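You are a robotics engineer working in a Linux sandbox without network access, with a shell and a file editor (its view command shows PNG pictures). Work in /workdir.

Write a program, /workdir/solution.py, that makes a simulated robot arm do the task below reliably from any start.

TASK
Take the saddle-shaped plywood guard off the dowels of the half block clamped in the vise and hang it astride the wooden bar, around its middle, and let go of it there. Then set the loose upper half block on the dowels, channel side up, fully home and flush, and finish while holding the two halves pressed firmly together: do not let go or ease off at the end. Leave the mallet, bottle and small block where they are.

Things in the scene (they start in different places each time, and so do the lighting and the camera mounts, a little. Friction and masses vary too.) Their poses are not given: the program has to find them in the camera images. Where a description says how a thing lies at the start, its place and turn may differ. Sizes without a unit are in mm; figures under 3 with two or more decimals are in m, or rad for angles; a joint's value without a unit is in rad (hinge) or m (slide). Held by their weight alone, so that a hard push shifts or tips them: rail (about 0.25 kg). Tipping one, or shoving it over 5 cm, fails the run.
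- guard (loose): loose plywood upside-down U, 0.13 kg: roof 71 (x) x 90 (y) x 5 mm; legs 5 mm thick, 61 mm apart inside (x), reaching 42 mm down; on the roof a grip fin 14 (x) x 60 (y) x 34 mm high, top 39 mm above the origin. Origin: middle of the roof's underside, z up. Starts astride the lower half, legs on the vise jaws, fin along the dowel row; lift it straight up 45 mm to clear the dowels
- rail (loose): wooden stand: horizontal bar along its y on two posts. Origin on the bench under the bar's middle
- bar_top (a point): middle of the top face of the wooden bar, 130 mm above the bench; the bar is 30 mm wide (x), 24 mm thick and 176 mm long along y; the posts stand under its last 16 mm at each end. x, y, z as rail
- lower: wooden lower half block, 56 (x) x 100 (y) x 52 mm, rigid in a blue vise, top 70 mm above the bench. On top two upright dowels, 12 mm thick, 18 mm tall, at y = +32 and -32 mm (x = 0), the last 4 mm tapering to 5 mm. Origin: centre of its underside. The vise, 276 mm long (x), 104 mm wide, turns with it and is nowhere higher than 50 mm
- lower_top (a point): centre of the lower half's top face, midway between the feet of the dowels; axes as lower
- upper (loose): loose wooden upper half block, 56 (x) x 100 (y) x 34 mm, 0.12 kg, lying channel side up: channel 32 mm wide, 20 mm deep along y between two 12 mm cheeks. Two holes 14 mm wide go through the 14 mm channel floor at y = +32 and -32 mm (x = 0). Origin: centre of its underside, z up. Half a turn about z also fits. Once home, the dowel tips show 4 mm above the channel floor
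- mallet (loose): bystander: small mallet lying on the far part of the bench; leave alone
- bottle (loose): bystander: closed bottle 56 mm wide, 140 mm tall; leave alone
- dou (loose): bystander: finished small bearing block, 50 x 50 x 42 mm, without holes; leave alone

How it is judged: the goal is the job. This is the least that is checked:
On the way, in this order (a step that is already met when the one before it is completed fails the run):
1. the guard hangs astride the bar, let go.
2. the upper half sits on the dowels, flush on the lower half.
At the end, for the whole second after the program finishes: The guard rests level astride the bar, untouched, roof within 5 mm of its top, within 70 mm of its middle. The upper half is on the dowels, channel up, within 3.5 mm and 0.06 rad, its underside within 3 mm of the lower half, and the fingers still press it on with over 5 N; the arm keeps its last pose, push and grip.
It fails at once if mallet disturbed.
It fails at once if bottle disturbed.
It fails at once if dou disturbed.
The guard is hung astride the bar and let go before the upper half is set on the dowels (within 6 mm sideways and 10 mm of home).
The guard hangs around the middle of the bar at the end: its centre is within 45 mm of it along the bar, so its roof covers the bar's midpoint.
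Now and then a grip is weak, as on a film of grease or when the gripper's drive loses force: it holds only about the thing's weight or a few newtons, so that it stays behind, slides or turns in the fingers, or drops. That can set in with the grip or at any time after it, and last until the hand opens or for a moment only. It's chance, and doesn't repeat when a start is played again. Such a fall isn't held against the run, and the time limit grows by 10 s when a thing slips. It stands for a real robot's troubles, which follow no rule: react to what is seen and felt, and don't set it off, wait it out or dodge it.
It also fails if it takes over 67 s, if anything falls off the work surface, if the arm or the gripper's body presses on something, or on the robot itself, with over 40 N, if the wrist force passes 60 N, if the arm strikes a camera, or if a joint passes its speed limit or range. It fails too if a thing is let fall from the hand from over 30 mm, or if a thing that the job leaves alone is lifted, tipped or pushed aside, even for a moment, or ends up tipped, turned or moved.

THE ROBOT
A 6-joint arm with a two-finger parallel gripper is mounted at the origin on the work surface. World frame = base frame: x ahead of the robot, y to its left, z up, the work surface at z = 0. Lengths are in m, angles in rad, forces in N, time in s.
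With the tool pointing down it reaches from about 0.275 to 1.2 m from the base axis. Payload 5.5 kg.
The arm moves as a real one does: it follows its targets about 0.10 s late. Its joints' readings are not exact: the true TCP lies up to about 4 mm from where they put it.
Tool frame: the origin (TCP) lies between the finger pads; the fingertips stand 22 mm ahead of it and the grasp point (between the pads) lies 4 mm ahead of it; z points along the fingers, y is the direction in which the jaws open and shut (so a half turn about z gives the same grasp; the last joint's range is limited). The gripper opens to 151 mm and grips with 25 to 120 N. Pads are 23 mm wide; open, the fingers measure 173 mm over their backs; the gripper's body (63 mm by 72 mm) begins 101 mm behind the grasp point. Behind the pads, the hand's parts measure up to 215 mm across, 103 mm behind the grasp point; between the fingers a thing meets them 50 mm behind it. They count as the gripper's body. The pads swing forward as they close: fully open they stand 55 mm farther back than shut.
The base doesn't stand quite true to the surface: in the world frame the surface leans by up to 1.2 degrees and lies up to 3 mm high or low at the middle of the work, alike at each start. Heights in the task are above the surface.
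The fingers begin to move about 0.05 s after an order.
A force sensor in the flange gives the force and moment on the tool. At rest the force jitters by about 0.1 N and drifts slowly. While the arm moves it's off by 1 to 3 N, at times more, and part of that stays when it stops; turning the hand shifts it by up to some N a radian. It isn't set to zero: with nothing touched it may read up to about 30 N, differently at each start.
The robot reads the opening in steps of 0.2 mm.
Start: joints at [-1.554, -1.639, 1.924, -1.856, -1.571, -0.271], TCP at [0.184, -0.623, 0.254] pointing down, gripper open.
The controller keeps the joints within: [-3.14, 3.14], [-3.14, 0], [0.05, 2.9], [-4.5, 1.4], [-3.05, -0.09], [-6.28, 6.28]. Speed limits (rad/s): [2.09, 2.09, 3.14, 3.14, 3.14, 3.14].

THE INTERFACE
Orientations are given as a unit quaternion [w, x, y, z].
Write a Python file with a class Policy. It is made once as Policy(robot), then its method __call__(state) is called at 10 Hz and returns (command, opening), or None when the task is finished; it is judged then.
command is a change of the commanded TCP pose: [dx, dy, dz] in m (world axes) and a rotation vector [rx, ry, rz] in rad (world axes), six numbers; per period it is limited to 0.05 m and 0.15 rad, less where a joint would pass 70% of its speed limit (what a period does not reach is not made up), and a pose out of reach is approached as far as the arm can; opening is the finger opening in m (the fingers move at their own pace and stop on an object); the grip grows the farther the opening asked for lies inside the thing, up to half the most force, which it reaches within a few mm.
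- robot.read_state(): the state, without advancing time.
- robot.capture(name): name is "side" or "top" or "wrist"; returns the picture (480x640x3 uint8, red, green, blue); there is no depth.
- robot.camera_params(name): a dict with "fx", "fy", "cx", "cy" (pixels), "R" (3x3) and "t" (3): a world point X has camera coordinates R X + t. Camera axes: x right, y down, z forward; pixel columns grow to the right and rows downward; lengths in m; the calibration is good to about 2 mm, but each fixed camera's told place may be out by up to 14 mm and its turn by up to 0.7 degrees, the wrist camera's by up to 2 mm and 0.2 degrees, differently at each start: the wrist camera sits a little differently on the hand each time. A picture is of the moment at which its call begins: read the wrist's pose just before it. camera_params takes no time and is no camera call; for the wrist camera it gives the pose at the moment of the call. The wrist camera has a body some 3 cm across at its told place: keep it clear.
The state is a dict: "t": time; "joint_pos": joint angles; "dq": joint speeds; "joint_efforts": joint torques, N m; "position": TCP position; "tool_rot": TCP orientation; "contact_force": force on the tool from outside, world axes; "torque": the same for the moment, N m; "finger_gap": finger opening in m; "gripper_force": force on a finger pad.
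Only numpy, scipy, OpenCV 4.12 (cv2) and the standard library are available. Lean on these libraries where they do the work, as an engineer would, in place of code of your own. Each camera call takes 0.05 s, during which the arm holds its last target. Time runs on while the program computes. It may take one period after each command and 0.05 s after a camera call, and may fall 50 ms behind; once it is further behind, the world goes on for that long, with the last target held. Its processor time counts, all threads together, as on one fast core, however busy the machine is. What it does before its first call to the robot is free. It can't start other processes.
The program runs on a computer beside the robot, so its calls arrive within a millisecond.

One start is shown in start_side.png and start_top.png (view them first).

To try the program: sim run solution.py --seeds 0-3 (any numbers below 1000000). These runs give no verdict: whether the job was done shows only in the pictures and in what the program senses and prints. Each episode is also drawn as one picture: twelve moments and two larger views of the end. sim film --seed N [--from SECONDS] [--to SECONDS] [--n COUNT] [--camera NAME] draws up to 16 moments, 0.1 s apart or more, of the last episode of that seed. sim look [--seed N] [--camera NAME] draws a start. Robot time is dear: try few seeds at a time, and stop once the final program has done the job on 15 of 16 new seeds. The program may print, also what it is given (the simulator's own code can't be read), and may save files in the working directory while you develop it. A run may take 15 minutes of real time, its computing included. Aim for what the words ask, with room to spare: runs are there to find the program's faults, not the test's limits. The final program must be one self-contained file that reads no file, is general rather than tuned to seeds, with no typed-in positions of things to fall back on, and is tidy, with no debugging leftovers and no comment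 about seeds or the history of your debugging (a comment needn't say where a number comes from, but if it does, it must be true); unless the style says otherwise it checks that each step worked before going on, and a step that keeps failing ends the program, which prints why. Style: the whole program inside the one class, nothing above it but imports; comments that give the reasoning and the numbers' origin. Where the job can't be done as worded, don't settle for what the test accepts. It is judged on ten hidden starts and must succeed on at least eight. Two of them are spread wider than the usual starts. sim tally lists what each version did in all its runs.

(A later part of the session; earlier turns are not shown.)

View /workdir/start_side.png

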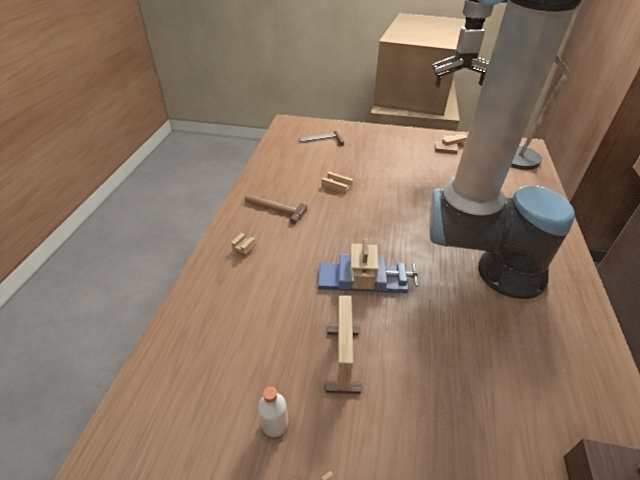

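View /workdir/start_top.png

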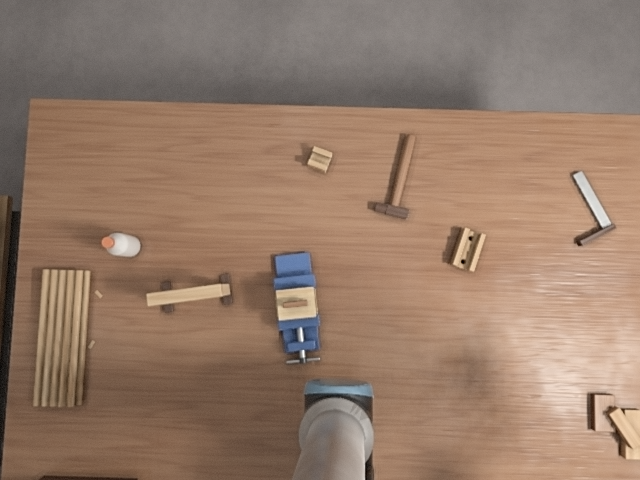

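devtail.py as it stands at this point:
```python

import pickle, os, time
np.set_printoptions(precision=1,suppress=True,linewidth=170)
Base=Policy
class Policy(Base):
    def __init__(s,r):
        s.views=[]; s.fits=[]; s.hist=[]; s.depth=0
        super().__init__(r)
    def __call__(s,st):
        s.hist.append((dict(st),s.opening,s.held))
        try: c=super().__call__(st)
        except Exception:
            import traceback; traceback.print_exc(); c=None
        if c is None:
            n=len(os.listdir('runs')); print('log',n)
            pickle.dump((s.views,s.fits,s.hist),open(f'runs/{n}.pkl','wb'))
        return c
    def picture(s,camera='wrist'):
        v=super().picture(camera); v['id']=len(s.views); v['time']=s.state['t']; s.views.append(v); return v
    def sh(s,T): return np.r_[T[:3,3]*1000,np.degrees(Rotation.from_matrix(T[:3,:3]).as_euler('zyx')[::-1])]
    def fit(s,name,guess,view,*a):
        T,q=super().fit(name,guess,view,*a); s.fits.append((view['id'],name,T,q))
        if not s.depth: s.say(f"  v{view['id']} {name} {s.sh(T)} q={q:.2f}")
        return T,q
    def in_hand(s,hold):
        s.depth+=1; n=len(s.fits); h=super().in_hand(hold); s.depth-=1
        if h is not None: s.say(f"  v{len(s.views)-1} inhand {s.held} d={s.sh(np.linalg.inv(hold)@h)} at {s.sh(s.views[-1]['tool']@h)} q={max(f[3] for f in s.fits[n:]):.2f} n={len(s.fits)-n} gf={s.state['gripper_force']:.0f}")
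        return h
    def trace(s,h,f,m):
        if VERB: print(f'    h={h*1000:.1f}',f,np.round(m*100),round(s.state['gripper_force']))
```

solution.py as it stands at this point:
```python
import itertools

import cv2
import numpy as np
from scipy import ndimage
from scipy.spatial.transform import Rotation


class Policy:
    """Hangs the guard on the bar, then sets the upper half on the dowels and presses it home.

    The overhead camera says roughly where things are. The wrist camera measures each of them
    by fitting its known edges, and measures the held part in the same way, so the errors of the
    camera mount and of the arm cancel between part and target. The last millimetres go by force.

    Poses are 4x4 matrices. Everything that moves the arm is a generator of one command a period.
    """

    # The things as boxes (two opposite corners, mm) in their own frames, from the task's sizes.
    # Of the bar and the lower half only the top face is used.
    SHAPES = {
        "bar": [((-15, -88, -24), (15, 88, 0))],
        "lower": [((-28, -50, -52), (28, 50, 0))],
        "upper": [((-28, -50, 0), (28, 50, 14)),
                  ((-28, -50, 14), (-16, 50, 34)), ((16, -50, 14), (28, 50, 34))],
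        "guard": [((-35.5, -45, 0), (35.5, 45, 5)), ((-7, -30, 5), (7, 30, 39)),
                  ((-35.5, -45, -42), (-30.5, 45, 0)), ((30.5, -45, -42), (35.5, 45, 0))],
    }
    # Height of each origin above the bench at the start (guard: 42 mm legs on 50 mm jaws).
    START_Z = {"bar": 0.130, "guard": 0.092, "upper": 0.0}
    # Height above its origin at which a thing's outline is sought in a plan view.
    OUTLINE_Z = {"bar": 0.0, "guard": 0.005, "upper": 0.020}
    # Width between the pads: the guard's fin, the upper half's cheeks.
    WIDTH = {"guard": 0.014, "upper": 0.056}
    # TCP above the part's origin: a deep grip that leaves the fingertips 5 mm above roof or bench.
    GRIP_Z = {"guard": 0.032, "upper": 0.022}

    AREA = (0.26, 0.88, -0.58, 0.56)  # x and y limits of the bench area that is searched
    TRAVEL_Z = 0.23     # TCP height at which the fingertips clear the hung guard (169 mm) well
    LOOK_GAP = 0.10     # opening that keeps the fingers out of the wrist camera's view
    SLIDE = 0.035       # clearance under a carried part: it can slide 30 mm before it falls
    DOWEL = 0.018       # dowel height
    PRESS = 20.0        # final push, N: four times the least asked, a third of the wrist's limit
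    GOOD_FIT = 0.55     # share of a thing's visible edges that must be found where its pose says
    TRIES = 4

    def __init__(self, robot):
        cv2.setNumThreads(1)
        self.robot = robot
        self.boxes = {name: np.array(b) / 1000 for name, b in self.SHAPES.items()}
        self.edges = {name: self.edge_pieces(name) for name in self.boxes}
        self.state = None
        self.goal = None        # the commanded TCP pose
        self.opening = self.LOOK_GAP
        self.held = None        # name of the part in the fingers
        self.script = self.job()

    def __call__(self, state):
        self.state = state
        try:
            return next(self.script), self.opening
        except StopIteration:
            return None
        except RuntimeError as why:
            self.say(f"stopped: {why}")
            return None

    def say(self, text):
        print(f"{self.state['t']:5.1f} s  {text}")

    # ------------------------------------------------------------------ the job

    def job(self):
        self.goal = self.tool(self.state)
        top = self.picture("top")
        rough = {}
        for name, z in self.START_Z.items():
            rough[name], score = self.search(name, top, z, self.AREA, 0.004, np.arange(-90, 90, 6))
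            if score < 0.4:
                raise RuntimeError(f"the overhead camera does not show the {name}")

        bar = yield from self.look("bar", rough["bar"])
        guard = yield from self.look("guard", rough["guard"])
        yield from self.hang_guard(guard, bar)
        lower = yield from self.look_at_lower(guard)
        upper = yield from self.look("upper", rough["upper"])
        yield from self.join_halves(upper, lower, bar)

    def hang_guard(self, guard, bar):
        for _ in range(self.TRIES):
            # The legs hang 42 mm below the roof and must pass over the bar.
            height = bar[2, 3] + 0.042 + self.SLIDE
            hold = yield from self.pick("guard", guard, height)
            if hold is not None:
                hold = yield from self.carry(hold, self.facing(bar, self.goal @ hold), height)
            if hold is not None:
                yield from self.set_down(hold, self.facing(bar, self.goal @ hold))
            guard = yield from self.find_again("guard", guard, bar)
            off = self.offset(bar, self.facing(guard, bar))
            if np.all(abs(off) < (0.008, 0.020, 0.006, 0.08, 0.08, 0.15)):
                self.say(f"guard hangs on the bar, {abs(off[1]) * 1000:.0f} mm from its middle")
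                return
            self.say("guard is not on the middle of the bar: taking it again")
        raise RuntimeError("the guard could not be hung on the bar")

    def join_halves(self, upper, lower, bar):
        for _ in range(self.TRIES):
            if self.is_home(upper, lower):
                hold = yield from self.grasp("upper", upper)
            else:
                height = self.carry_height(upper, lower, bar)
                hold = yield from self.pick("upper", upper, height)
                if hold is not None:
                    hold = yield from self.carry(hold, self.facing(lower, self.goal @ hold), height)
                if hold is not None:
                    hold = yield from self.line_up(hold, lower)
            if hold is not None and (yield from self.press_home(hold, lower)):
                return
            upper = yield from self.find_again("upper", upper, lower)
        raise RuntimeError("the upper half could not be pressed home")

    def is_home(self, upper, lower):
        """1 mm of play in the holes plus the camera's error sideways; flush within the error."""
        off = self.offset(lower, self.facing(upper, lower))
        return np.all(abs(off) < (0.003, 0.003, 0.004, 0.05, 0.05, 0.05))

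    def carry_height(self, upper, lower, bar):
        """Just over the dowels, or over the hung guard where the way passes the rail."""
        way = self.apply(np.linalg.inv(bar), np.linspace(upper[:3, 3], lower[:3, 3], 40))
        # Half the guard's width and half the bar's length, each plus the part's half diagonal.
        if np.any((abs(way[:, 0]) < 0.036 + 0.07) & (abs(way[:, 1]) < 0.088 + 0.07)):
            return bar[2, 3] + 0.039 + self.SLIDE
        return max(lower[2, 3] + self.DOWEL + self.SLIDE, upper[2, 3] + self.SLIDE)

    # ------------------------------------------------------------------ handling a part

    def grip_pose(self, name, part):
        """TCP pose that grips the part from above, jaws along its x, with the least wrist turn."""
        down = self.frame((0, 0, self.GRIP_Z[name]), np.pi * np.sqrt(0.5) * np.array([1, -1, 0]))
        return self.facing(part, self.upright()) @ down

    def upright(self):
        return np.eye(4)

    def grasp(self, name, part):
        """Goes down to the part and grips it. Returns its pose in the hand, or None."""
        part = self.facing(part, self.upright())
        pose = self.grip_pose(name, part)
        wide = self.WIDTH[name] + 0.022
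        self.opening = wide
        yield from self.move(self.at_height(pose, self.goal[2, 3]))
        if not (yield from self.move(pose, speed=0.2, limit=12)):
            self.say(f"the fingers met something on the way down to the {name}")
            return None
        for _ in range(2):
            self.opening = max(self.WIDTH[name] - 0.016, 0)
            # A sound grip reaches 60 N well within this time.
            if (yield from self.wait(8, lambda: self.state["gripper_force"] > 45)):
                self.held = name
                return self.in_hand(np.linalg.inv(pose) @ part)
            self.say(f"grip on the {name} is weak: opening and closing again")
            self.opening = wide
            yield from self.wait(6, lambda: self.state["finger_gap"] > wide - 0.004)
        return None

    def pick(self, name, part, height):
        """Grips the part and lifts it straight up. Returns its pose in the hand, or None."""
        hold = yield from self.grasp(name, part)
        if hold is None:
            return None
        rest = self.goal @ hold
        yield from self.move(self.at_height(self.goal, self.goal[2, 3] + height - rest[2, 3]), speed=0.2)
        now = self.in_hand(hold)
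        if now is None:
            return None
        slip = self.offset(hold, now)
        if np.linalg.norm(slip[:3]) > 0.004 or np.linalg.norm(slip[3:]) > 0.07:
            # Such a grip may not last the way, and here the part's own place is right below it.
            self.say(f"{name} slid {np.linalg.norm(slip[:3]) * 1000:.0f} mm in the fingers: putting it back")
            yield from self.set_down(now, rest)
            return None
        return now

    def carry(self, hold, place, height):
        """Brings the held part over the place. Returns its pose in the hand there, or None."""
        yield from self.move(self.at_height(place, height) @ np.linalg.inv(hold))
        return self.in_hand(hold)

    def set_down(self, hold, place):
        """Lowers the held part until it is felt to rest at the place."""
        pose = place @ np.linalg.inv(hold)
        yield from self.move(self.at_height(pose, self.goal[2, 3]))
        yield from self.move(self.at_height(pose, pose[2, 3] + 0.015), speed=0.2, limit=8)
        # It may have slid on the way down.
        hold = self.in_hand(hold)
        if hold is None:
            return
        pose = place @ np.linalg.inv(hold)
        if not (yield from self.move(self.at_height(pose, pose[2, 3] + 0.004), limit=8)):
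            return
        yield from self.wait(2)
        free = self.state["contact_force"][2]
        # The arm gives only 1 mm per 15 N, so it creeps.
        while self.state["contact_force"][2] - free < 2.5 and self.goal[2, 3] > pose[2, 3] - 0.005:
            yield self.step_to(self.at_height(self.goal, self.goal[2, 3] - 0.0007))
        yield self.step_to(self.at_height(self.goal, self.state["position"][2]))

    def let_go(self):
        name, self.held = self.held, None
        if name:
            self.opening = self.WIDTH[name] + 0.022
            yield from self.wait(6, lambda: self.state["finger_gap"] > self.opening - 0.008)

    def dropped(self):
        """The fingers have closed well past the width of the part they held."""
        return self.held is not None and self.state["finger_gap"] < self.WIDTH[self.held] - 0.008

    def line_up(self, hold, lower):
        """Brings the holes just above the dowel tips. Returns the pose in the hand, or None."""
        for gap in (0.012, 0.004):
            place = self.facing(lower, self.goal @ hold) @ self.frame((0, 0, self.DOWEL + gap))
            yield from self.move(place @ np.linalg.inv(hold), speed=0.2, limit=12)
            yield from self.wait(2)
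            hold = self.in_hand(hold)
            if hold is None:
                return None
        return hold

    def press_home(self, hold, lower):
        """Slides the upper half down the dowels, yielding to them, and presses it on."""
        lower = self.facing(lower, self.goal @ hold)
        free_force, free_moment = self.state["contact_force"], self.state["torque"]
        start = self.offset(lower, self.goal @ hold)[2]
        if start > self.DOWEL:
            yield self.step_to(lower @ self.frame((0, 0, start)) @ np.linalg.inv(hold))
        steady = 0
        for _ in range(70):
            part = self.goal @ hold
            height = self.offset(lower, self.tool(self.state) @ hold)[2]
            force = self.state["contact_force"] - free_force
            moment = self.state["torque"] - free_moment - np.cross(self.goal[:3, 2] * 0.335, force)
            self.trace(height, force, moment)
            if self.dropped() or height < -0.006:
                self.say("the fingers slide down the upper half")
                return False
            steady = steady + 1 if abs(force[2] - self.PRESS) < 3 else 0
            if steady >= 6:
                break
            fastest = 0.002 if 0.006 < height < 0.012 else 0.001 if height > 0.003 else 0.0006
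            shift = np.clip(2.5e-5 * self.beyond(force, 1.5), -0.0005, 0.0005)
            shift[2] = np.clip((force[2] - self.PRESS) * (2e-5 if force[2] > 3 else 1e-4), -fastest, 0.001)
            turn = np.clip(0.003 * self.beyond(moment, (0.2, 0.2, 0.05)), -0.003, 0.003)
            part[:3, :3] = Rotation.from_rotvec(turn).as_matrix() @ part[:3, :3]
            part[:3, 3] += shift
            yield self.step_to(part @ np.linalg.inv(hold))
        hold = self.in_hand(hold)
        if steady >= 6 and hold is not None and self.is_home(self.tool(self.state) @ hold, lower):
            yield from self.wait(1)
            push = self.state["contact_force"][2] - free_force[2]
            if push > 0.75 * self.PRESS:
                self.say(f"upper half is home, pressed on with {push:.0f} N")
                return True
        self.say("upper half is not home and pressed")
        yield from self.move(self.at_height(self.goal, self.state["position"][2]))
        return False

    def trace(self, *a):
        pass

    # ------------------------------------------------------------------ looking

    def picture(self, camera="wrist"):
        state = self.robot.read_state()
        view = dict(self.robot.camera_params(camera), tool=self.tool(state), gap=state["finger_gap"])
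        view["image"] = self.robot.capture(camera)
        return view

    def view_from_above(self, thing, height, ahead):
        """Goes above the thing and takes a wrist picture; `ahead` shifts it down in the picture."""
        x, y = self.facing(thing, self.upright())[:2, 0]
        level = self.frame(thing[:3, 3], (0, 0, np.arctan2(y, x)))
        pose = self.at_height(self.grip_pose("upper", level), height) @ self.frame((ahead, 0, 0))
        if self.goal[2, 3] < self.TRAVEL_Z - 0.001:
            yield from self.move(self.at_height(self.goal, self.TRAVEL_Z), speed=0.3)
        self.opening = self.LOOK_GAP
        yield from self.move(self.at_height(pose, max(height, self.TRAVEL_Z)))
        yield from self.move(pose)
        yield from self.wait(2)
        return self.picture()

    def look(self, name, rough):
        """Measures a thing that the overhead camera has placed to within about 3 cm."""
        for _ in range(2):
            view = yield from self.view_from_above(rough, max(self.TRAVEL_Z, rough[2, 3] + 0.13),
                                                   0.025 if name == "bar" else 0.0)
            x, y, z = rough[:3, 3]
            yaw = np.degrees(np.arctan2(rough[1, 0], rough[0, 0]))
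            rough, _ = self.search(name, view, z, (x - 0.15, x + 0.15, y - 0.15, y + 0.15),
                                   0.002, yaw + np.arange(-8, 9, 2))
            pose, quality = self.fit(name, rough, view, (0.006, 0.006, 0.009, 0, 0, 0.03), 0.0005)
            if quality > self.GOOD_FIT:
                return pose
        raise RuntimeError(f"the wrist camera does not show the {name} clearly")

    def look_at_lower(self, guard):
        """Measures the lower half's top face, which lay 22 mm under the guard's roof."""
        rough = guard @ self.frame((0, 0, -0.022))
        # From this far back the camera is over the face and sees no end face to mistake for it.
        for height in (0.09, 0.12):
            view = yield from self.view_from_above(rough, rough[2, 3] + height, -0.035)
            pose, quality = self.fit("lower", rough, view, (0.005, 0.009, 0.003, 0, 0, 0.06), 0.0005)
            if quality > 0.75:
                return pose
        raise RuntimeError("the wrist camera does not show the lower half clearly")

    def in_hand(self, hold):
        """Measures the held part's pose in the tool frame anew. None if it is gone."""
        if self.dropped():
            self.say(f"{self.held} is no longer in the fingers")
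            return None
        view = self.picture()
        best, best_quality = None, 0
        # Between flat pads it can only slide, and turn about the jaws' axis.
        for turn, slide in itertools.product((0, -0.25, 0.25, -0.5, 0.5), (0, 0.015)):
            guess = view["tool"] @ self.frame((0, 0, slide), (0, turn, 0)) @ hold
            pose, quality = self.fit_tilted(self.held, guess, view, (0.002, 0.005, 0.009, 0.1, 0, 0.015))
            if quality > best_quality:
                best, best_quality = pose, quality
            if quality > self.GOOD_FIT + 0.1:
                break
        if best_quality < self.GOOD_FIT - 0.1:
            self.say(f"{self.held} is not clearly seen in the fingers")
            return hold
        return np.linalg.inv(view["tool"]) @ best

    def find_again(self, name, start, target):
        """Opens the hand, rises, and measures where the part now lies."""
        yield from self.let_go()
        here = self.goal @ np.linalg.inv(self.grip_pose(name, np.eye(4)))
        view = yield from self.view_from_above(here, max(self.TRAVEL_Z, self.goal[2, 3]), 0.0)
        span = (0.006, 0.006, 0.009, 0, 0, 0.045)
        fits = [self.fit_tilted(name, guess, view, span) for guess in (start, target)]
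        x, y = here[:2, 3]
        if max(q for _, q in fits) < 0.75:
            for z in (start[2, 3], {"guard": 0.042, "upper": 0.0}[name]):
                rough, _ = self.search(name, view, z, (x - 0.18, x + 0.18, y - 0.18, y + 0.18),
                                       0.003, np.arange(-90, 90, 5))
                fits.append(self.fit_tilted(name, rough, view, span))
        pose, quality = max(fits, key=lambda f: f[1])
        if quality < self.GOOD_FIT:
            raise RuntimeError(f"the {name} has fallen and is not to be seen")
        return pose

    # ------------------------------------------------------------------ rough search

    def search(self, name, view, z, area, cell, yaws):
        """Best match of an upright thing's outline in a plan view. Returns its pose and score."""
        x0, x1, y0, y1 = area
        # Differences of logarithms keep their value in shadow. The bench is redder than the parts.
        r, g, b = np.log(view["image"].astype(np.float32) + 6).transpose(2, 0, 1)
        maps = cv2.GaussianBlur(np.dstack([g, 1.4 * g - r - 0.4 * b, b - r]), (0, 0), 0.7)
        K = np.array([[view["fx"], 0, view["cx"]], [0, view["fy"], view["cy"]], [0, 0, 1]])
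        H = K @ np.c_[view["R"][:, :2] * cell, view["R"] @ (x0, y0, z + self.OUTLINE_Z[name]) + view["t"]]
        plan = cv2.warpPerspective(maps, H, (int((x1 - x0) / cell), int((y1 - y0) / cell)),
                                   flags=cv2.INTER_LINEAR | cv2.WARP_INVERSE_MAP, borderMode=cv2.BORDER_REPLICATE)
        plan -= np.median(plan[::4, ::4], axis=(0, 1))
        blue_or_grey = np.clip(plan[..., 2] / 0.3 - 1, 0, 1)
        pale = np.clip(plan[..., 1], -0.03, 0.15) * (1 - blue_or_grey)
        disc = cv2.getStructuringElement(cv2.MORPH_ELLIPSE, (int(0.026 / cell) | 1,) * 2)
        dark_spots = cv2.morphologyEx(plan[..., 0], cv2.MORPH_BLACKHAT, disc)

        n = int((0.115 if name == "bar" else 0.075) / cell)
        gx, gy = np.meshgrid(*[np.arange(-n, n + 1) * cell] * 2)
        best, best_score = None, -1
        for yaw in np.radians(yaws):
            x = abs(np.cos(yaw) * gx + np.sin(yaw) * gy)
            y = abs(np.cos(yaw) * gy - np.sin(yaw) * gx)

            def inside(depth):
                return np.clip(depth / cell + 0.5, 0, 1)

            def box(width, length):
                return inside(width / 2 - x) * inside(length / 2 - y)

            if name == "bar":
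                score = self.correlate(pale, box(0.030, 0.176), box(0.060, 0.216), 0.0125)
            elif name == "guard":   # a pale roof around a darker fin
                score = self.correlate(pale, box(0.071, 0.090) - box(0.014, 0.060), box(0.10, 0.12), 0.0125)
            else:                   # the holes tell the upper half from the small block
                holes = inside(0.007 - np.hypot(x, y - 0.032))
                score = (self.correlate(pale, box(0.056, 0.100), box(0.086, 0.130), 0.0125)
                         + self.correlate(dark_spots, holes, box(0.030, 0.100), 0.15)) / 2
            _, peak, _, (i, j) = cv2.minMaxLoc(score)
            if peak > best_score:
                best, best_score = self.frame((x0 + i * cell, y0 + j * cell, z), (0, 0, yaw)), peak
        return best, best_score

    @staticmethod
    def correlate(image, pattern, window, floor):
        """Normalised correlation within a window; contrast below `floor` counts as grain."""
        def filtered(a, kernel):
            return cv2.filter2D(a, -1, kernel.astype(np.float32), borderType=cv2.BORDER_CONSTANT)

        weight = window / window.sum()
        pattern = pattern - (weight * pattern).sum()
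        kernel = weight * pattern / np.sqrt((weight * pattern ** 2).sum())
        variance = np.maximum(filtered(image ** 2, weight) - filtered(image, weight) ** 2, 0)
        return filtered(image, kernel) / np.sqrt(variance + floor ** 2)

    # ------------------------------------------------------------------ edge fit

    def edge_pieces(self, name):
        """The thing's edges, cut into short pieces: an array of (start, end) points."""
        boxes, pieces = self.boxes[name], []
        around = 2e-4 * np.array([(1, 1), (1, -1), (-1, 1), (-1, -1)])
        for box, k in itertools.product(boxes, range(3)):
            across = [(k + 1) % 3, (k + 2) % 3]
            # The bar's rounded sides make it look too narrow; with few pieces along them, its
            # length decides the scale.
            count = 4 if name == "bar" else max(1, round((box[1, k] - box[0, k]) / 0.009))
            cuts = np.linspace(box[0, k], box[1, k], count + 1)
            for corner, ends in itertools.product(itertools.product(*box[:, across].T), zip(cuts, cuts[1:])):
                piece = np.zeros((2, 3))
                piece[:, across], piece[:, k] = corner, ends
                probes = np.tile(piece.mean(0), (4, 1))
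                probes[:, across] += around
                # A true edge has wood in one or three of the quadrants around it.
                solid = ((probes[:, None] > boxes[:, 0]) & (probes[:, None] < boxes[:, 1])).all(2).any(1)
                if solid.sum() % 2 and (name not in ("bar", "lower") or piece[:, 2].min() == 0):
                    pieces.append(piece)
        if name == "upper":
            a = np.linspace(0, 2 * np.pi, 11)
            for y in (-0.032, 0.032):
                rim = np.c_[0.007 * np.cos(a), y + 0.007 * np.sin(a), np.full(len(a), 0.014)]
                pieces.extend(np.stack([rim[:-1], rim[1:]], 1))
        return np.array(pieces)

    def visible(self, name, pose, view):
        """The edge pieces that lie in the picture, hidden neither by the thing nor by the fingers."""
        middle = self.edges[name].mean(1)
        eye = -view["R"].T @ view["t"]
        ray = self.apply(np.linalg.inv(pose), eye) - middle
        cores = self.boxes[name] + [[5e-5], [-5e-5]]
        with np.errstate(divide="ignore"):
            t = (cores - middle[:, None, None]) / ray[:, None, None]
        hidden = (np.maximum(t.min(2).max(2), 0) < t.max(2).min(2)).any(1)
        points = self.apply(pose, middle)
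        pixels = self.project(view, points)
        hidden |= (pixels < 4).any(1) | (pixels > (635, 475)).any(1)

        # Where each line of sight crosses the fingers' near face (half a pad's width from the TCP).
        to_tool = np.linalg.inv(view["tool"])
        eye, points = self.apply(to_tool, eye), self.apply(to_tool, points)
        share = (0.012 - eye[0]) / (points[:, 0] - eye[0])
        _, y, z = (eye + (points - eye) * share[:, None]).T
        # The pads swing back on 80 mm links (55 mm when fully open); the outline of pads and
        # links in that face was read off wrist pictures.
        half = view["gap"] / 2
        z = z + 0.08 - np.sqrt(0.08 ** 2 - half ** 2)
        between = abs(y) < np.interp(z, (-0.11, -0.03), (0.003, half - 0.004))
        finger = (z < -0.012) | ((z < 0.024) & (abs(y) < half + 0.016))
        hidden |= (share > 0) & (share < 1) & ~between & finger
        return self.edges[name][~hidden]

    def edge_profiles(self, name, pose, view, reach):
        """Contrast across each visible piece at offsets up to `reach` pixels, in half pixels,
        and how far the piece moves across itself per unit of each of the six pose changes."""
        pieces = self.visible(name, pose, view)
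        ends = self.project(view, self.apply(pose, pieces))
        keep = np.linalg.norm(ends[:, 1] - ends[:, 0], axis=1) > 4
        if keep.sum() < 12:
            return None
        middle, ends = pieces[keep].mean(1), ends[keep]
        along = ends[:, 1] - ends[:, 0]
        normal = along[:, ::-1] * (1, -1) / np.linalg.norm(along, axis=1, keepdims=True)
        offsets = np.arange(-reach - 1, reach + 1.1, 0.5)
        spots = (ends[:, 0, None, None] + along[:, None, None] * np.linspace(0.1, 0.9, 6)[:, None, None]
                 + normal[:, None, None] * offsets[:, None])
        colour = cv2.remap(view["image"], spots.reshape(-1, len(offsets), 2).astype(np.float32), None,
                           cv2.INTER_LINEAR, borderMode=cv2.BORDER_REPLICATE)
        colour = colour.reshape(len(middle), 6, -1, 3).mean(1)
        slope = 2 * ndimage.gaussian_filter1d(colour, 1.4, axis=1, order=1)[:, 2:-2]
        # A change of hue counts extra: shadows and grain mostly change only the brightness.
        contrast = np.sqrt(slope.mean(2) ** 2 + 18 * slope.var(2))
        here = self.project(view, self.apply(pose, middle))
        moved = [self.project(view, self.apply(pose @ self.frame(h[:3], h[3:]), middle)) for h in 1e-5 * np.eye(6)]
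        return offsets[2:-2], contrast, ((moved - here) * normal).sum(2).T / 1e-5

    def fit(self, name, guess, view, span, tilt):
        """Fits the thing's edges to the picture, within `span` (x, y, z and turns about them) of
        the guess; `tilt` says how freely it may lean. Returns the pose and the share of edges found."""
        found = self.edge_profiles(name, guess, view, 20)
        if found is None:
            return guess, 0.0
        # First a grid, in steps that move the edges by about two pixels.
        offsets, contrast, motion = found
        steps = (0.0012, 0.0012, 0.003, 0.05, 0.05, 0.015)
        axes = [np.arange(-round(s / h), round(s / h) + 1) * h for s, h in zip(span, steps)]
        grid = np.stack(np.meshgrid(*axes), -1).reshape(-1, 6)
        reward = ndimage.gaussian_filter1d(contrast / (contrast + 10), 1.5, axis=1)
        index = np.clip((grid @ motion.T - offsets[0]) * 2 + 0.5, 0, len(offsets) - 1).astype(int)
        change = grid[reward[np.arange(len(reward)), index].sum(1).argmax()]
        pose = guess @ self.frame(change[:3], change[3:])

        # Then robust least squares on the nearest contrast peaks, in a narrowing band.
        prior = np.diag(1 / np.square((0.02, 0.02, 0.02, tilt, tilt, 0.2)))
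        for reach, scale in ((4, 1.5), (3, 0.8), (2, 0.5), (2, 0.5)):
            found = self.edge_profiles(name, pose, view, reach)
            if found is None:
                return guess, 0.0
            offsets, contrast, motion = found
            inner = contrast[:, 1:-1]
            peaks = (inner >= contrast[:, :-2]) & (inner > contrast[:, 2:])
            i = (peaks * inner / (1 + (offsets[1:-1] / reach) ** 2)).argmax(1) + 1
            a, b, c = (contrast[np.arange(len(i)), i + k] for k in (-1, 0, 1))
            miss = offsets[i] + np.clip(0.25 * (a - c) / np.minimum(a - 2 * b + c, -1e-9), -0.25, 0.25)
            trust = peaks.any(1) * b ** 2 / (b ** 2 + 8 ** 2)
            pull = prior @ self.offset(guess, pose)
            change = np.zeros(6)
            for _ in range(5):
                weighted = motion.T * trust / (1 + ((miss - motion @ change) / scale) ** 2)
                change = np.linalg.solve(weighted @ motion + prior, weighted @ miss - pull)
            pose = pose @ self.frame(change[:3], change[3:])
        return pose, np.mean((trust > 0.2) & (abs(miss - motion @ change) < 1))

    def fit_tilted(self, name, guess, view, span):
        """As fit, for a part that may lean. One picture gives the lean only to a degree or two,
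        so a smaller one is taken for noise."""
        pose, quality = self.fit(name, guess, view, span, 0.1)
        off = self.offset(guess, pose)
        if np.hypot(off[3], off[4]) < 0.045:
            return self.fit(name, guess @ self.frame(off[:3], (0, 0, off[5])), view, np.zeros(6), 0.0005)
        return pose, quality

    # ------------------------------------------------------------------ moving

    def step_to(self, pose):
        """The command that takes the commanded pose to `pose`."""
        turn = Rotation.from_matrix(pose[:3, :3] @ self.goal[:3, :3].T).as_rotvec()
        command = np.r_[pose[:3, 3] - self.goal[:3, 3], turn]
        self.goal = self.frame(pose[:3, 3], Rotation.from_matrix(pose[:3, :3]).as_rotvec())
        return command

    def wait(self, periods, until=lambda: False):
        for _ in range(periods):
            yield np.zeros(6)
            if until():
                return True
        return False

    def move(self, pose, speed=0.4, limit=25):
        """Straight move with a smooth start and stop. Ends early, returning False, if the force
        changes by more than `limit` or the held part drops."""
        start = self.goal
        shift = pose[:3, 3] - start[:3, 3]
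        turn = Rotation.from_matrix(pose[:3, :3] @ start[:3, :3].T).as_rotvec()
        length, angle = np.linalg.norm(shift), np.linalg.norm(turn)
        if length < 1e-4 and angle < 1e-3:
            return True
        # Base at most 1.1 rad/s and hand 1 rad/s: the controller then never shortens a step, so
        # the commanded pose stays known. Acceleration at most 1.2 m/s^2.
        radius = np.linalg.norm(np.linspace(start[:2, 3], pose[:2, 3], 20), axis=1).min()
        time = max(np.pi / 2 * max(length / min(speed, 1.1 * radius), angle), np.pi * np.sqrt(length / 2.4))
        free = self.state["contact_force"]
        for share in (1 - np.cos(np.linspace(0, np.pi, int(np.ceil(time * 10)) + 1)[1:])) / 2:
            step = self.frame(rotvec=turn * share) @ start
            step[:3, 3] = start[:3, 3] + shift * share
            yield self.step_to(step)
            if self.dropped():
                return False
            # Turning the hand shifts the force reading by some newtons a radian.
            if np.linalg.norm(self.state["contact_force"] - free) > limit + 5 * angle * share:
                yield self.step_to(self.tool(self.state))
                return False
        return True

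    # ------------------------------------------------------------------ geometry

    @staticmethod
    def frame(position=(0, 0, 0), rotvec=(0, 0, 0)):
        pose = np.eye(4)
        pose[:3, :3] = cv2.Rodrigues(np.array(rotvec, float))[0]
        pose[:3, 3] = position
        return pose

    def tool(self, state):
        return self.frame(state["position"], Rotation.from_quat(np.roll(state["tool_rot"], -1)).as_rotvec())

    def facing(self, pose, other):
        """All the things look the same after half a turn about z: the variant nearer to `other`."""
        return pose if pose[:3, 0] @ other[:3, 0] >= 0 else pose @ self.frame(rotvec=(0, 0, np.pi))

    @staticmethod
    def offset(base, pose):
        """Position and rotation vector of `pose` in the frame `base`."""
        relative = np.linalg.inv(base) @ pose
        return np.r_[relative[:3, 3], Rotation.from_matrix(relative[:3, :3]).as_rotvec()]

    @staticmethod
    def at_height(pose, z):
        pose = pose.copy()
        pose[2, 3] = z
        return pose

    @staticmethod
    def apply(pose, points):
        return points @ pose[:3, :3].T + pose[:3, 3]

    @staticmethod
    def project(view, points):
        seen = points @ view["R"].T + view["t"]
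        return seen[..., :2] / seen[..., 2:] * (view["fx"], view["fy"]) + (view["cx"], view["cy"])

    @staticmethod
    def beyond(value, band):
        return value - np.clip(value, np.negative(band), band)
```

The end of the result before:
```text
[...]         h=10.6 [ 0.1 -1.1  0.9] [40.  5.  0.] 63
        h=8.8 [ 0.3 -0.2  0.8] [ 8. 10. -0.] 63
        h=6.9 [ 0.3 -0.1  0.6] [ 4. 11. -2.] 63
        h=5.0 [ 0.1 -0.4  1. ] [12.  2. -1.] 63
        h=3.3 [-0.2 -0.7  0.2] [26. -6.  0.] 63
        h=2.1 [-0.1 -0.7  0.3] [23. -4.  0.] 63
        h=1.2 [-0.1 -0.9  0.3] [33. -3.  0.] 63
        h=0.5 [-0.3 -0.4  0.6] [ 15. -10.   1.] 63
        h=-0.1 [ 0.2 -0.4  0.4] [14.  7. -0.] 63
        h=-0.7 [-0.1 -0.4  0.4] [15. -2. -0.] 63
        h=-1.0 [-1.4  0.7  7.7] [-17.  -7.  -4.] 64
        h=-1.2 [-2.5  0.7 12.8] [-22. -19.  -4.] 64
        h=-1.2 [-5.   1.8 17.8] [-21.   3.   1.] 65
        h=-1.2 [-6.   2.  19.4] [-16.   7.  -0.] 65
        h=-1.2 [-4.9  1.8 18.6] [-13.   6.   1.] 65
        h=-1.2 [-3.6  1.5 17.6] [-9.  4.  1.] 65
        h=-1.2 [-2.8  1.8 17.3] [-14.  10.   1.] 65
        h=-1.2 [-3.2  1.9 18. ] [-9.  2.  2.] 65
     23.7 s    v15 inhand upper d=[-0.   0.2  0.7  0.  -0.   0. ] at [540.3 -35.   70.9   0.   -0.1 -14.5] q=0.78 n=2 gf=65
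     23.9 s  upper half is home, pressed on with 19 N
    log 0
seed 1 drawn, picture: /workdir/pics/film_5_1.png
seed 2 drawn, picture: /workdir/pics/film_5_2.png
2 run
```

```bash
cd /workdir; cat > vw.py <<'E'
import pickle,sys,cv2,numpy as np
from solution import Policy
s=Policy(None)
def draw(v,name,T,q,z=2):
    im=cv2.resize(v['image'][...,::-1],None,fx=z,fy=z,interpolation=cv2.INTER_CUBIC)
    e=s.visible(name,T,v); uv=(s.project(v,s.apply(T,e.mean(1)))+.5)*z-.5
    for u in uv: cv2.circle(im,tuple((u*16).round().astype(int)),20,(0,0,255),-1,16,4)
    c=np.clip((s.project(v,T[:3,3])*z).astype(int),[240,290],[640*z-240,480*z-290])
    return cv2.putText(im[c[1]-290:c[1]+290,c[0]-240:c[0]+240].copy(),f"v{v['id']} {name} {q:.2f}",(5,20),0,.7,(255,255,255),2)
def sheet(o,n=4):
    while len(o)%n:o.append(o[0]*0)
    cv2.imwrite('m.png',np.vstack([np.hstack(o[i:i+n]) for i in range(0,len(o),n)]))
if __name__=='__main__':
    o=[]
    for a in sys.argv[1:]:
        r,ids=a.split(':'); V,F,H=pickle.load(open(f'runs/{r}.pkl','rb'))
        for i in map(int,ids.split(',')):
            f=max([f for f in F if f[0]==i],key=lambda f:f[3]); o.append(draw(V[i],*f[1:]))
    sheet(o)
E
python3 vw.py 0:2,3,4,6,7 1:12,17,19; python3 - <<'E'
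import pickle,numpy as np
np.set_printoptions(precision=1,suppress=True)
V,F,H=pickle.load(open('/workdir/runs/1.pkl','rb'))
f0=H[0][0]['contact_force']
for st,o,h in H:
    if 21.3<st['t']<23.8 or 33.5<st['t']<34.6 or 37<st['t']<38.2: print(round(st['t'],2),st['position']*1000,st['contact_force']-f0,round(st['finger_gap']*1000,1),round(st['gripper_force']),o)
V,F,H=pickle.load(open('/workdir/runs/0.pkl','rb'))
f0=H[0][0]['contact_force']
for st,o,h in H:
    if 5.5<st['t']<6.5 or 8.7<st['t']<9.9: print(round(st['t'],2),st['position']*1000,st['contact_force']-f0,round(st['finger_gap']*1000,1),round(st['gripper_force']),o)
E
```

View /workdir/m.png

```text
21.36 [608.2  69.1  51.7] [-5.3  0.5 -0.3] 77.9 0 0.078
21.46 [608.1  69.1  40.5] [-5.7  1.3  0.4] 77.9 0 0.078
21.56 [608.   69.1  32.4] [-5.1  0.5 -0. ] 77.9 0 0.078
21.66 [608.   69.1  27.4] [-5.3  1.   0.1] 77.9 0 0.078
21.76 [608.   69.1  25.5] [-5.3  1.1  0.2] 71.6 0 0.04
21.86 [608.1  69.1  25.2] [-6.3 -0.3  8.4] 55.8 6 0.04
21.96 [608.7  69.   25.6] [-6.   0.5  6.9] 54.5 64 0.04
22.11 [608.3  69.1  25.7] [-5.3  1.2 -1.2] 54.5 63 0.04
22.21 [608.   69.1  27.8] [-5.   0.8 -1.6] 55.3 27 0.04
22.31 [607.9  69.1  33.1] [-4.7  0.7 -2.1] 55.3 26 0.04
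22.41 [608.   69.1  41.7] [-5.3  0.7 -2.2] 55.3 26 0.04
22.51 [608.   69.1  53.2] [-5.4 -0.  -1.1] 55.3 26 0.04
22.61 [608.1  69.1  67.2] [-4.8  0.9 -1.3] 55.3 26 0.04
22.71 [608.2  69.1  83.3] [-5.3  0.1 -1.7] 55.3 26 0.04
22.81 [608.2  69.1 100.9] [-4.9  1.1 -1.3] 55.3 26 0.04
22.91 [608.3  69.1 119.4] [-4.3  1.2 -1.4] 55.3 26 0.04
23.01 [608.3  69.1 138.3] [-4.5  1.2 -0.4] 55.3 26 0.04
23.11 [608.4  69.1 156.7] [-5.8  1.1 -2.7] 55.3 26 0.04
23.21 [608.4  69.1 174.2] [-3.9  0.9 -1. ] 55.3 26 0.04
23.31 [608.4  69.1 190.1] [-5.1  0.6 -0.5] 55.3 26 0.04
23.41 [608.4  69.1 203.9] [-5.3  1.  -0.4] 55.3 26 0.04
23.51 [608.4  69.1 215. ] [-4.7  0.6 -1.1] 55.3 26 0.04
23.61 [608.3  69.1 223.3] [-5.2  0.8 -0.5] 55.3 26 0.04
23.71 [608.3  69.1 228.2] [-4.7  0.7 -0.9] 55.3 26 0.04
33.56 [ 536.2 -176.4  150.7] [-0.9  1.4 -0.3] 77.9 0 0.078
33.66 [ 536.1 -176.3  132.4] [0.5 1.4 0.5] 77.9 0 0.078
33.76 [ 536.  -176.3  116.4] [ 0.1  0.3 -1. ] 77.9 0 0.078
33.86 [ 535.9 -176.2  104.2] [ 0.4  0.7 -0.3] 77.9 0 0.078
33.96 [ 535.8 -176.1   96.6] [ 0.3 -0.5 -0.7] 77.9 0 0.078
34.06 [ 535.8 -176.1   93.5] [ 0.5 -0.1 -0.2] 71.6 0 0.04
34.16 [ 535.9 -176.2   93. ] [-1.4  1.2 11.6] 55.8 10 0.04
34.26 [ 536.4 -176.5   93.4] [-0.9  0.3  7.1] 54.5 64 0.04
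34.41 [ 536.4 -176.5   93.2] [-0.1  0.3  1.9] 55.1 33 0.04
34.51 [ 536.2 -176.4   92.4] [0.7 0.2 0.8] 56.0 4 0.04
37.06 [ 536.8 -176.4  132.2] [-1.3 -0.2 -0.1] 77.9 0 0.078
37.16 [ 536.7 -176.3  116.2] [-0.3  0.5 -0.2] 77.9 0 0.078
37.26 [ 536.7 -176.3  104. ] [-0.9  0.7  0.1] 77.9 0 0.078
37.36 [ 536.5 -176.1   96.3] [-0.3  0.8 -0.1] 77.9 0 0.078
37.46 [ 536.5 -176.2   93.2] [ 0.5  0.3 -0. ] 71.6 0 0.04
37.56 [ 536.6 -176.3   92.7] [-2.3  6.  30.4] 56.0 20 0.04
37.66 [ 537.  -176.5   93.3] [-7.   5.6 17.9] 54.5 60 0.04
37.89 [ 537.  -176.5   93.2] [-10.5   8.2  26.2] 54.5 61 0.04
37.99 [ 537.  -176.5   93.1] [-15.5  11.8  36.9] 54.7 62 0.04
38.09 [ 537.  -176.5   93.1] [-16.   12.2  37.9] 54.7 63 0.04
38.19 [ 537.  -176.4   93.1] [-13.8  10.7  34. ] 54.7 62 0.04
5.58 [539.6 -36.  168.4] [-1.3  0.4  0.6] 36.0 0 0.036
5.67 [539.5 -35.9 152.1] [ 0.1 -1.2 -0.5] 36.0 0 0.036
5.78 [539.3 -35.8 139. ] [-0.3 -1.3  0.4] 36.0 0 0.036
5.88 [539.2 -35.8 130.7] [-0.3 -1.4 -0.2] 36.0 0 0.036
5.97 [539.2 -35.8 127.2] [-0.7 -0.4 -0.3] 29.7 0 0
6.08 [539.4 -35.9 126.6] [-7.9  1.   9.8] 13.7 6 0
6.17 [539.9 -36.1 127.1] [-2.   0.1  8.1] 11.1 61 0
6.33 [539.5 -35.9 127.6] [-0.3 -0.6 -1.6] 11.1 60 0
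6.42 [539.1 -35.8 131.4] [-0.3 -0.8 -2.4] 11.1 60 0
8.72 [ 630.7 -224.8  187.9] [ 0.9 -0.9 -2.5] 11.1 60 0
8.82 [ 630.5 -224.7  177.6] [-0.5 -1.1 -1.6] 11.1 60 0
8.97 [ 630.7 -224.9  172.2] [-2.6 -1.3  8.9] 11.1 62 0
9.07 [ 631.1 -225.3  171.8] [-3.8  1.  12.3] 11.1 62 0
9.18 [ 630.9 -225.   172.3] [-0.5 -0.6  0.1] 17.4 0 0.036
9.28 [ 630.7 -224.9  172.2] [-0.2 -0.9  0.2] 33.4 0 0.036
9.38 [ 630.5 -224.8  173.5] [-0.5 -0.7 -0.3] 36.0 0 0.036
9.47 [ 630.4 -224.8  180.1] [ 0.1 -0.6 -1.6] 36.0 0 0.036
9.57 [ 630.5 -224.8  193.8] [ 0.1 -1.6 -1.4] 36.0 0 0.036
9.68 [ 630.8 -225.   210.3] [-0.1 -0.4  0.4] 36.0 0 0.036
9.78 [ 631.  -225.1  223.3] [-0.6 -1.3  0.9] 36.0 0 0.036
9.88 [ 630.9 -225.1  228.9] [-0.5  0.3 -0. ] 42.3 0 0.1
```

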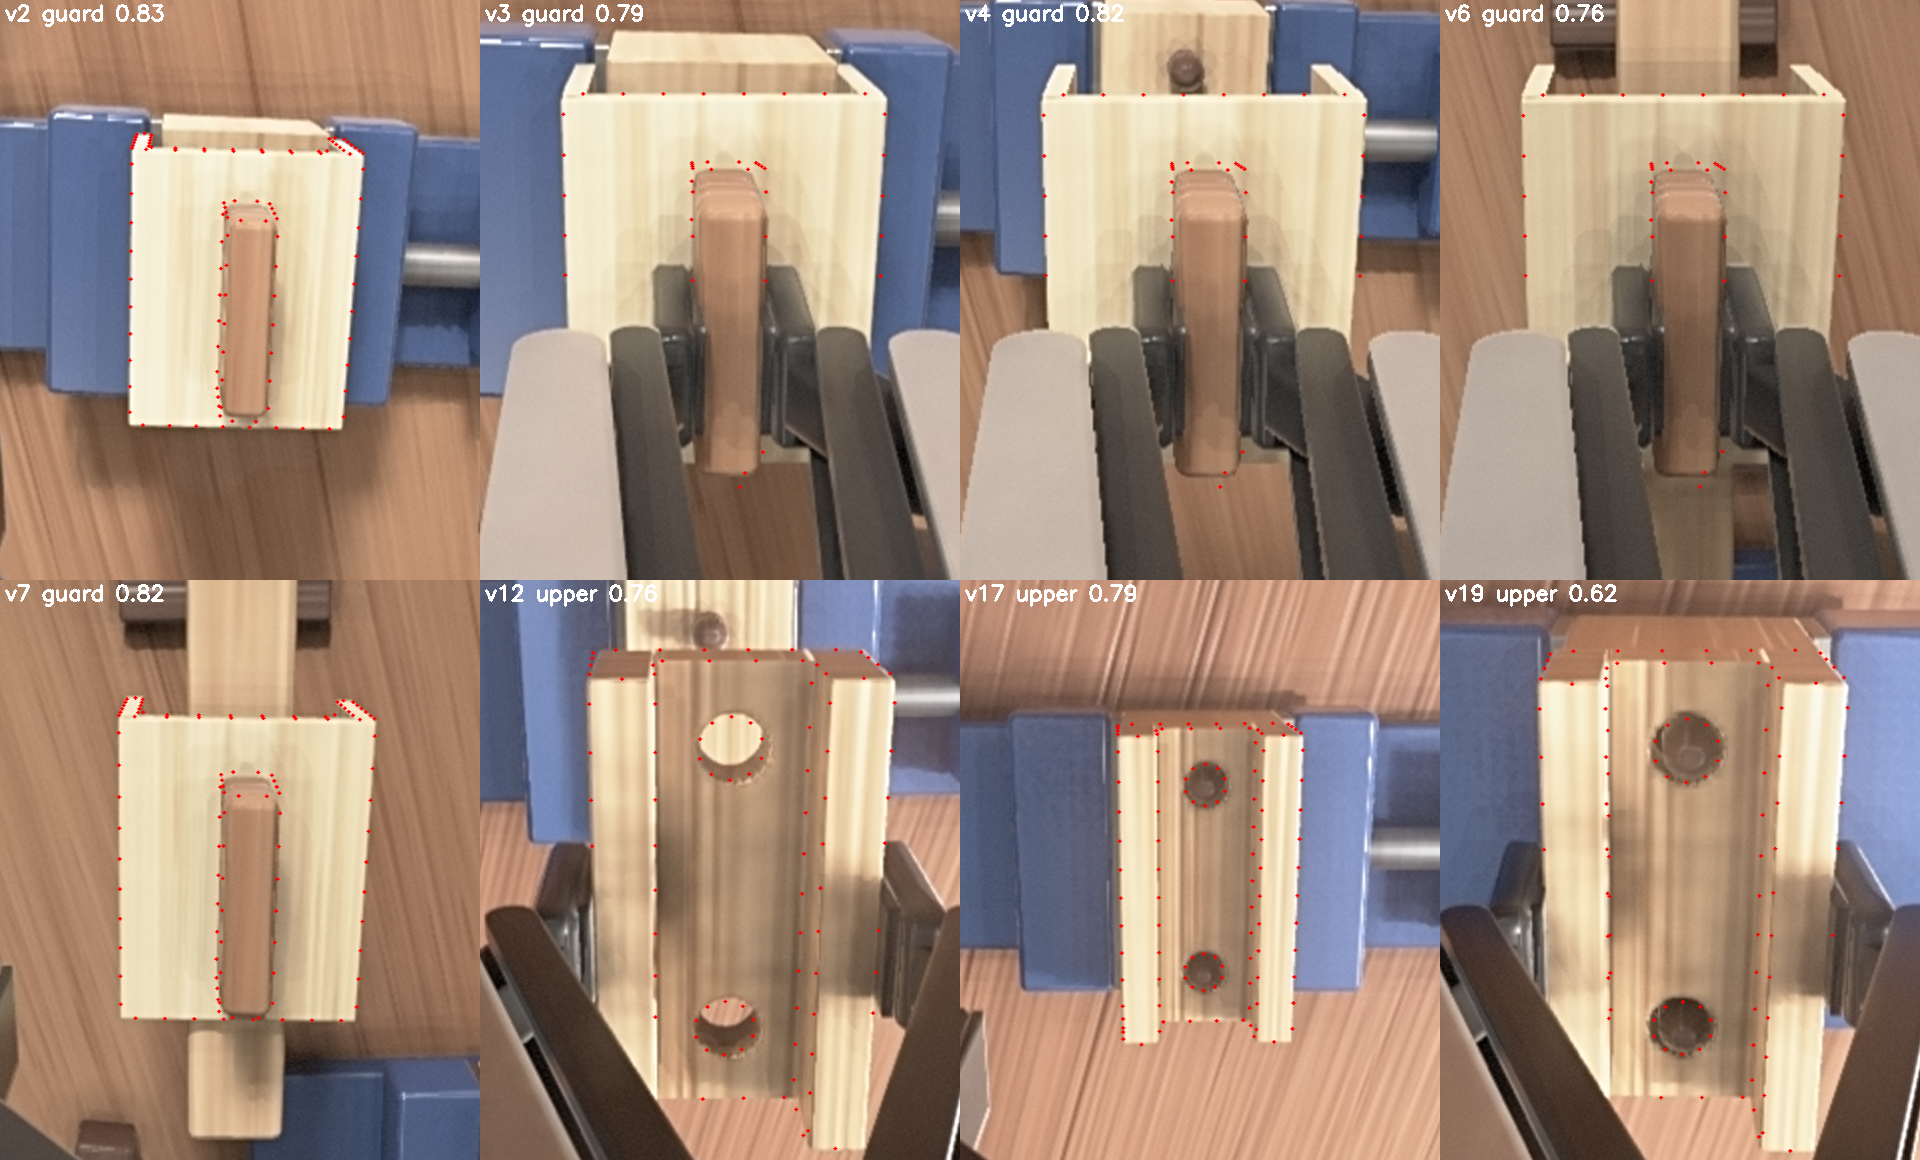

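```bash
cd /workdir; python3 - <<'E'
s=open('solution.py').read()
def rep(a,b,n=1):
    global s
    assert s.count(a)>=1,a
    s=s.replace(a,b)
rep("((-7, -30, 5), (7, 30, 39))","((-6.4, -29, 5), (6.4, 29, 38))")
rep("    # Of the bar and the lower half only the top face is used.\n","    # Of the bar and the lower half only the top face is used. The guard's fin has rounded edges,\n    # which show up to 1 mm inside its stated size.\n")
rep("""            count = 4 if name == "bar" else max(1, round((box[1, k] - box[0, k]) / 0.009))
""","""            # Edges along x are short and few, yet only they fix y: they get shorter pieces.
            count = 4 if name == "bar" else max(1, round((box[1, k] - box[0, k]) / (0.009 if k else 0.005)))
""")
rep("""        pixels = self.project(view, points)
        hidden |= (pixels < 4).any(1) | (pixels > (635, 475)).any(1)
""","")
rep("The edge pieces that lie in the picture, hidden neither","The edge pieces that are hidden neither")
rep("(0.003, half - 0.004))","(0.005, max(half - 0.004, 0.005)))")
rep("""        here = self.project(view, self.apply(pose, middle))
""","""        here = self.project(view, self.apply(pose, middle))
        contrast[(here < 4).any(1) | (here > (635, 475)).any(1)] = 0
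""")
# fit returns support too
rep("`tilt` says how freely it may lean. Returns the pose and the share of edges found.","`lean` says how freely it may turn about x and y. Returns the pose, the share of\n        its visible edge pieces that were found, and a score for choosing between rival poses.")
rep("def fit(self, name, guess, view, span, tilt):","def fit(self, name, guess, view, span, lean=(0.0005, 0.0005)):")
rep("tilt, tilt, 0.2","*lean, 0.2")
rep("return guess, 0.0","return guess, 0.0, 0.0")
rep("        return pose, np.mean((trust > 0.2) & (abs(miss - motion @ change) < 1))","        hit = (trust > 0.2) & (abs(miss - motion @ change) < 1)\n        return pose, hit.mean(), hit.sum() - 0.5 * (~hit).sum()")
a=s.index("    def fit_tilted"); b=s.index("    # ------------------------------------------------------------------ moving")
s=s[:a]+s[b:]
rep("pose, quality = self.fit(name, rough, view, (0.006, 0.006, 0.009, 0, 0, 0.03), 0.0005)","pose, quality, _ = self.fit(name, rough, view, (0.006, 0.006, 0.009, 0, 0, 0.03))")
rep("""pose, quality = self.fit("lower", rough, view, (0.005, 0.009, 0.003, 0, 0, 0.06), 0.0005)""","""pose, quality, _ = self.fit("lower", rough, view, (0.005, 0.009, 0.003, 0, 0, 0.06))""")
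a=s.index("        best, best_quality = None, 0\n"); b=s.index("    def find_again")
s=s[:a]+'''        # Between flat pads it can only slide, and turn about the jaws' axis.
        guess = view["tool"] @ hold
        pose, quality, score = self.fit(self.held, guess, view, (0.002, 0.006, 0.012, 0, 0, 0.015))
        # One picture gives that turn only to a degree or two, so it must earn its place.
        score += 4
        for turn, slide in itertools.product((0, -0.25, 0.25, -0.5, 0.5), (0, 0.015)):
            guess = view["tool"] @ self.frame((0, 0, slide), (0, turn, 0)) @ hold
            rival = self.fit(self.held, guess, view, (0.001, 0.006, 0.009, 0.1, 0, 0), (0.1, 0.0005))
            if rival[2] > score:
                pose, quality, score = rival
            if quality > 0.65:
                break
        if quality < 0.45:
            self.say(f"{self.held} is not clearly seen in the fingers")
            return hold
        return np.linalg.inv(view["tool"]) @ pose

'''+s[b:]
rep("self.fit_tilted(","self.fit(")
rep("max(q for _, q in fits) < 0.75","max(f[1] for f in fits) < 0.7")
rep("pose, quality = max(fits, key=lambda f: f[1])","pose, quality, _ = max(fits, key=lambda f: f[2])")
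# grasp
rep("""        for _ in range(2):
            self.opening = max(self.WIDTH[name] - 0.016, 0)
""","""        for _ in range(2):
            # The pads swing forward as they close and would ram the part down: close in two goes.
            self.opening = self.WIDTH[name] + 0.003
            yield from self.wait(2)
            self.free = self.state["contact_force"], self.state["torque"]
            self.opening = max(self.WIDTH[name] - 0.016, 0)
""")
rep("""        free_force, free_moment = self.state["contact_force"], self.state["torque"]
""","        free_force, free_moment = self.free\n")
rep("""                return None
        return hold

    def press_home""","""                return None
        self.free = self.state["contact_force"], self.state["torque"]
        return hold

    def press_home""")
rep("        self.script = self.job()","        self.free = None        # force and moment readings with nothing touched\n        self.script = self.job()")
rep("""        if np.linalg.norm(slip[:3]) > 0.004 or np.linalg.norm(slip[3:]) > 0.07:""","""        if np.linalg.norm(slip[:3]) > 0.004 or np.linalg.norm(slip[3:]) > 0.07 or not self.gripping():""")
rep('''f"{name} slid {np.linalg.norm(slip[:3]) * 1000:.0f} mm in the fingers: putting it back"''','''f"grip on the {name} is weak or slipping: putting it back"''')
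rep('''lambda: self.state["gripper_force"] > 45''','self.gripping')
rep("    def dropped(self):",'''    def gripping(self):
        """A sound grip has 60 N."""
        return self.state["gripper_force"] > 45

    def dropped(self):''')
rep("            # A sound grip reaches 60 N well within this time.\n","")
rep("(0.003, 0.003, 0.004, 0.05, 0.05, 0.05)","(0.003, 0.003, 0.005, 0.05, 0.05, 0.05)")
open('solution.py','w').write(s)
s=open('devtail.py').read()
rep("T,q=super().fit(name,guess,view,*a); s.fits.append((view['id'],name,T,q))","T,q,sc=super().fit(name,guess,view,*a); s.fits.append((view['id'],name,T,q,sc))")
rep("return T,q\n","return T,q,sc\n")
rep("if not s.depth:","if not s.depth and q>.3:")
rep("            n=len(os.listdir('runs'))","            print('weak',[(round(st['t'],1),round(st['gripper_force'])) for st,o,h in s.hist if h and st['gripper_force']<50][::4])\n            n=len(os.listdir('runs'))")
open('devtail.py','w').write(s)
E
sed -i 's/key=lambda f:f\[3\]); o.append(draw(V\[i\],\*f\[1:\]))/key=lambda f:f[-1]); o.append(draw(V[i],*f[1:4]))/' vw.py
cat > t2.py <<'E'
import pickle,numpy as np,time
from vw import *
np.set_printoptions(precision=1,suppress=True,linewidth=170)
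sh=lambda o:np.r_[o[:3]*1000,np.degrees(o[3:])]
for r,name,ids in ((0,'guard',(3,4,5,6)),(1,'guard',(3,4,5,6)),(0,'upper',range(10,16)),(1,'upper',(10,11,12,13,14,16,18,19))):
    V,F,H=pickle.load(open(f'runs/{r}.pkl','rb'))
    hold=np.linalg.inv(s.grip_pose(name,np.eye(4)))
    for i in ids:
        g=V[i]['tool']@hold
        for span,lean in (((0.002, 0.006, 0.012, 0, 0, 0.015),(.0005,.0005)),((0.002, 0.006, 0.009, 0.1, 0, 0),(.1,.0005))):
            T,q,sc=s.fit(name,g,V[i],span,lean); print(r,name,i,sh(s.offset(g,T)),round(q,2),sc,end='   ')
        print(max(s.fit(name,V[i]['tool']@s.frame((0,0,d),(0,t,0))@hold,V[i],span,lean)[2] for t in (-.5,-.25,.25,.5) for d in (0,.015)))
E
python3 t2.py
```

```text
0 guard 3 [-0.5  0.5 -2.4  0.  -0.   0. ] 0.63 32.5   0 guard 3 [-0.6  0.4 -2.3  0.2 -0.   0.1] 0.68 38.0   36.0
0 guard 4 [-0.6  0.4 -2.2  0.  -0.   0.1] 0.7 40.0   0 guard 4 [-0.6  0.4 -2.3  0.1 -0.   0.1] 0.72 42.5   39.5
0 guard 5 [-0.7  0.7 -3.6 -0.   0.   0.1] 0.69 40.5   0 guard 5 [-0.7  0.7 -3.7 -0.   0.   0.1] 0.69 40.5   51.0
0 guard 6 [-0.7  0.7 -3.7 -0.   0.   0.1] 0.67 37.5   0 guard 6 [-0.7  0.7 -3.6  0.   0.   0.1] 0.65 36.0   46.0
1 guard 3 [ 1.1 -0.2 -0.8  0.  -0.   0.3] 0.69 40.5   1 guard 3 [ 1.  -0.1 -1.   0.6 -0.   0.3] 0.69 39.5   25.5
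1 guard 4 [ 0.9 -0.1 -1.2  0.  -0.   0.2] 0.75 47.5   1 guard 4 [ 0.9 -0.  -1.3  0.2 -0.   0.2] 0.75 46.5   29.0
1 guard 5 [ 0.8  0.1 -1.8 -0.   0.   0.2] 0.78 50.5   1 guard 5 [ 0.8  0.1 -1.9 -0.1  0.   0.2] 0.75 47.5   37.0
1 guard 6 [ 0.8  0.1 -1.8 -0.   0.   0.2] 0.74 46.0   1 guard 6 [ 0.8  0.1 -1.8 -0.1  0.   0.2] 0.72 44.5   46.0
0 upper 10 [-0.7 -0.   0.3  0.  -0.   0.2] 0.8 77.0   0 upper 10 [-0.8  0.1 -0.1  0.4 -0.   0.2] 0.82 80.0   63.5
0 upper 11 [-0.7 -0.2  0.6 -0.  -0.   0.1] 0.81 78.5   0 upper 11 [-0.7 -0.2  0.7 -0.1 -0.   0.1] 0.77 72.5   50.5
0 upper 12 [-0.8  0.  -0.4  0.  -0.   0.2] 0.86 87.5   0 upper 12 [-0.8  0.3 -0.5  0.8 -0.   0.1] 0.87 89.0   90.5
0 upper 13 [-0.8  0.  -0.3  0.  -0.   0.2] 0.83 81.5   0 upper 13 [-0.8  0.2 -0.4  0.8 -0.   0.1] 0.85 84.5   64.0
0 upper 14 [-0.8 -0.  -0.2  0.  -0.   0.2] 0.85 86.0   0 upper 14 [-0.8  0.3 -0.4  0.9 -0.   0.1] 0.86 87.5   67.0
0 upper 15 [-0.9  0.3 -0.   0.  -0.   0.2] 0.76 71.0   0 upper 15 [-0.9  0.4 -0.5  0.8 -0.   0.1] 0.75 68.0   58.5
1 upper 10 [ 1.  -0.2 -1.5  0.  -0.   0.1] 0.69 61.0   1 upper 10 [ 1.1  0.1 -1.6  1.3 -0.   0. ] 0.78 74.5   61.0
1 upper 11 [ 1.1 -0.2 -1.4  0.  -0.   0.1] 0.7 64.0   1 upper 11 [ 1.1 -0.1 -1.5  0.4 -0.   0. ] 0.68 59.5   65.0
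1 upper 12 [ 0.6 -0.2 -0.5  0.  -0.  -0.1] 0.65 54.0   1 upper 12 [ 0.6  0.2 -1.6  1.2 -0.   0. ] 0.8 78.5   46.0
1 upper 13 [ 0.6 -0.  -1.5  0.  -0.   0. ] 0.72 66.0   1 upper 13 [ 0.6  0.3 -1.8  1.3 -0.  -0. ] 0.81 80.0   47.5
1 upper 14 [ 0.6 -0.1 -1.5  0.  -0.   0. ] 0.7 63.0   1 upper 14 [ 0.6  0.2 -1.8  1.2 -0.  -0. ] 0.82 83.0   53.5
1 upper 16 [ 0.7  0.1 -1.5  0.  -0.  -0. ] 0.65 53.0   1 upper 16 [ 0.7  0.3 -1.7  0.3 -0.   0. ] 0.68 58.5   44.5
1 upper 18 [ 0.2 -0.2 -0.4  0.  -0.   0.1] 0.6 45.0   1 upper 18 [ 0.2  0.  -0.7  0.3 -0.   0.1] 0.59 43.5   39.0
1 upper 19 [ 0.2 -0.1 -0.5 -0.  -0.   0.1] 0.58 40.5   1 upper 19 [ 0.2 -0.2 -0.3 -0.1 -0.   0.2] 0.58 40.5   43.0
```

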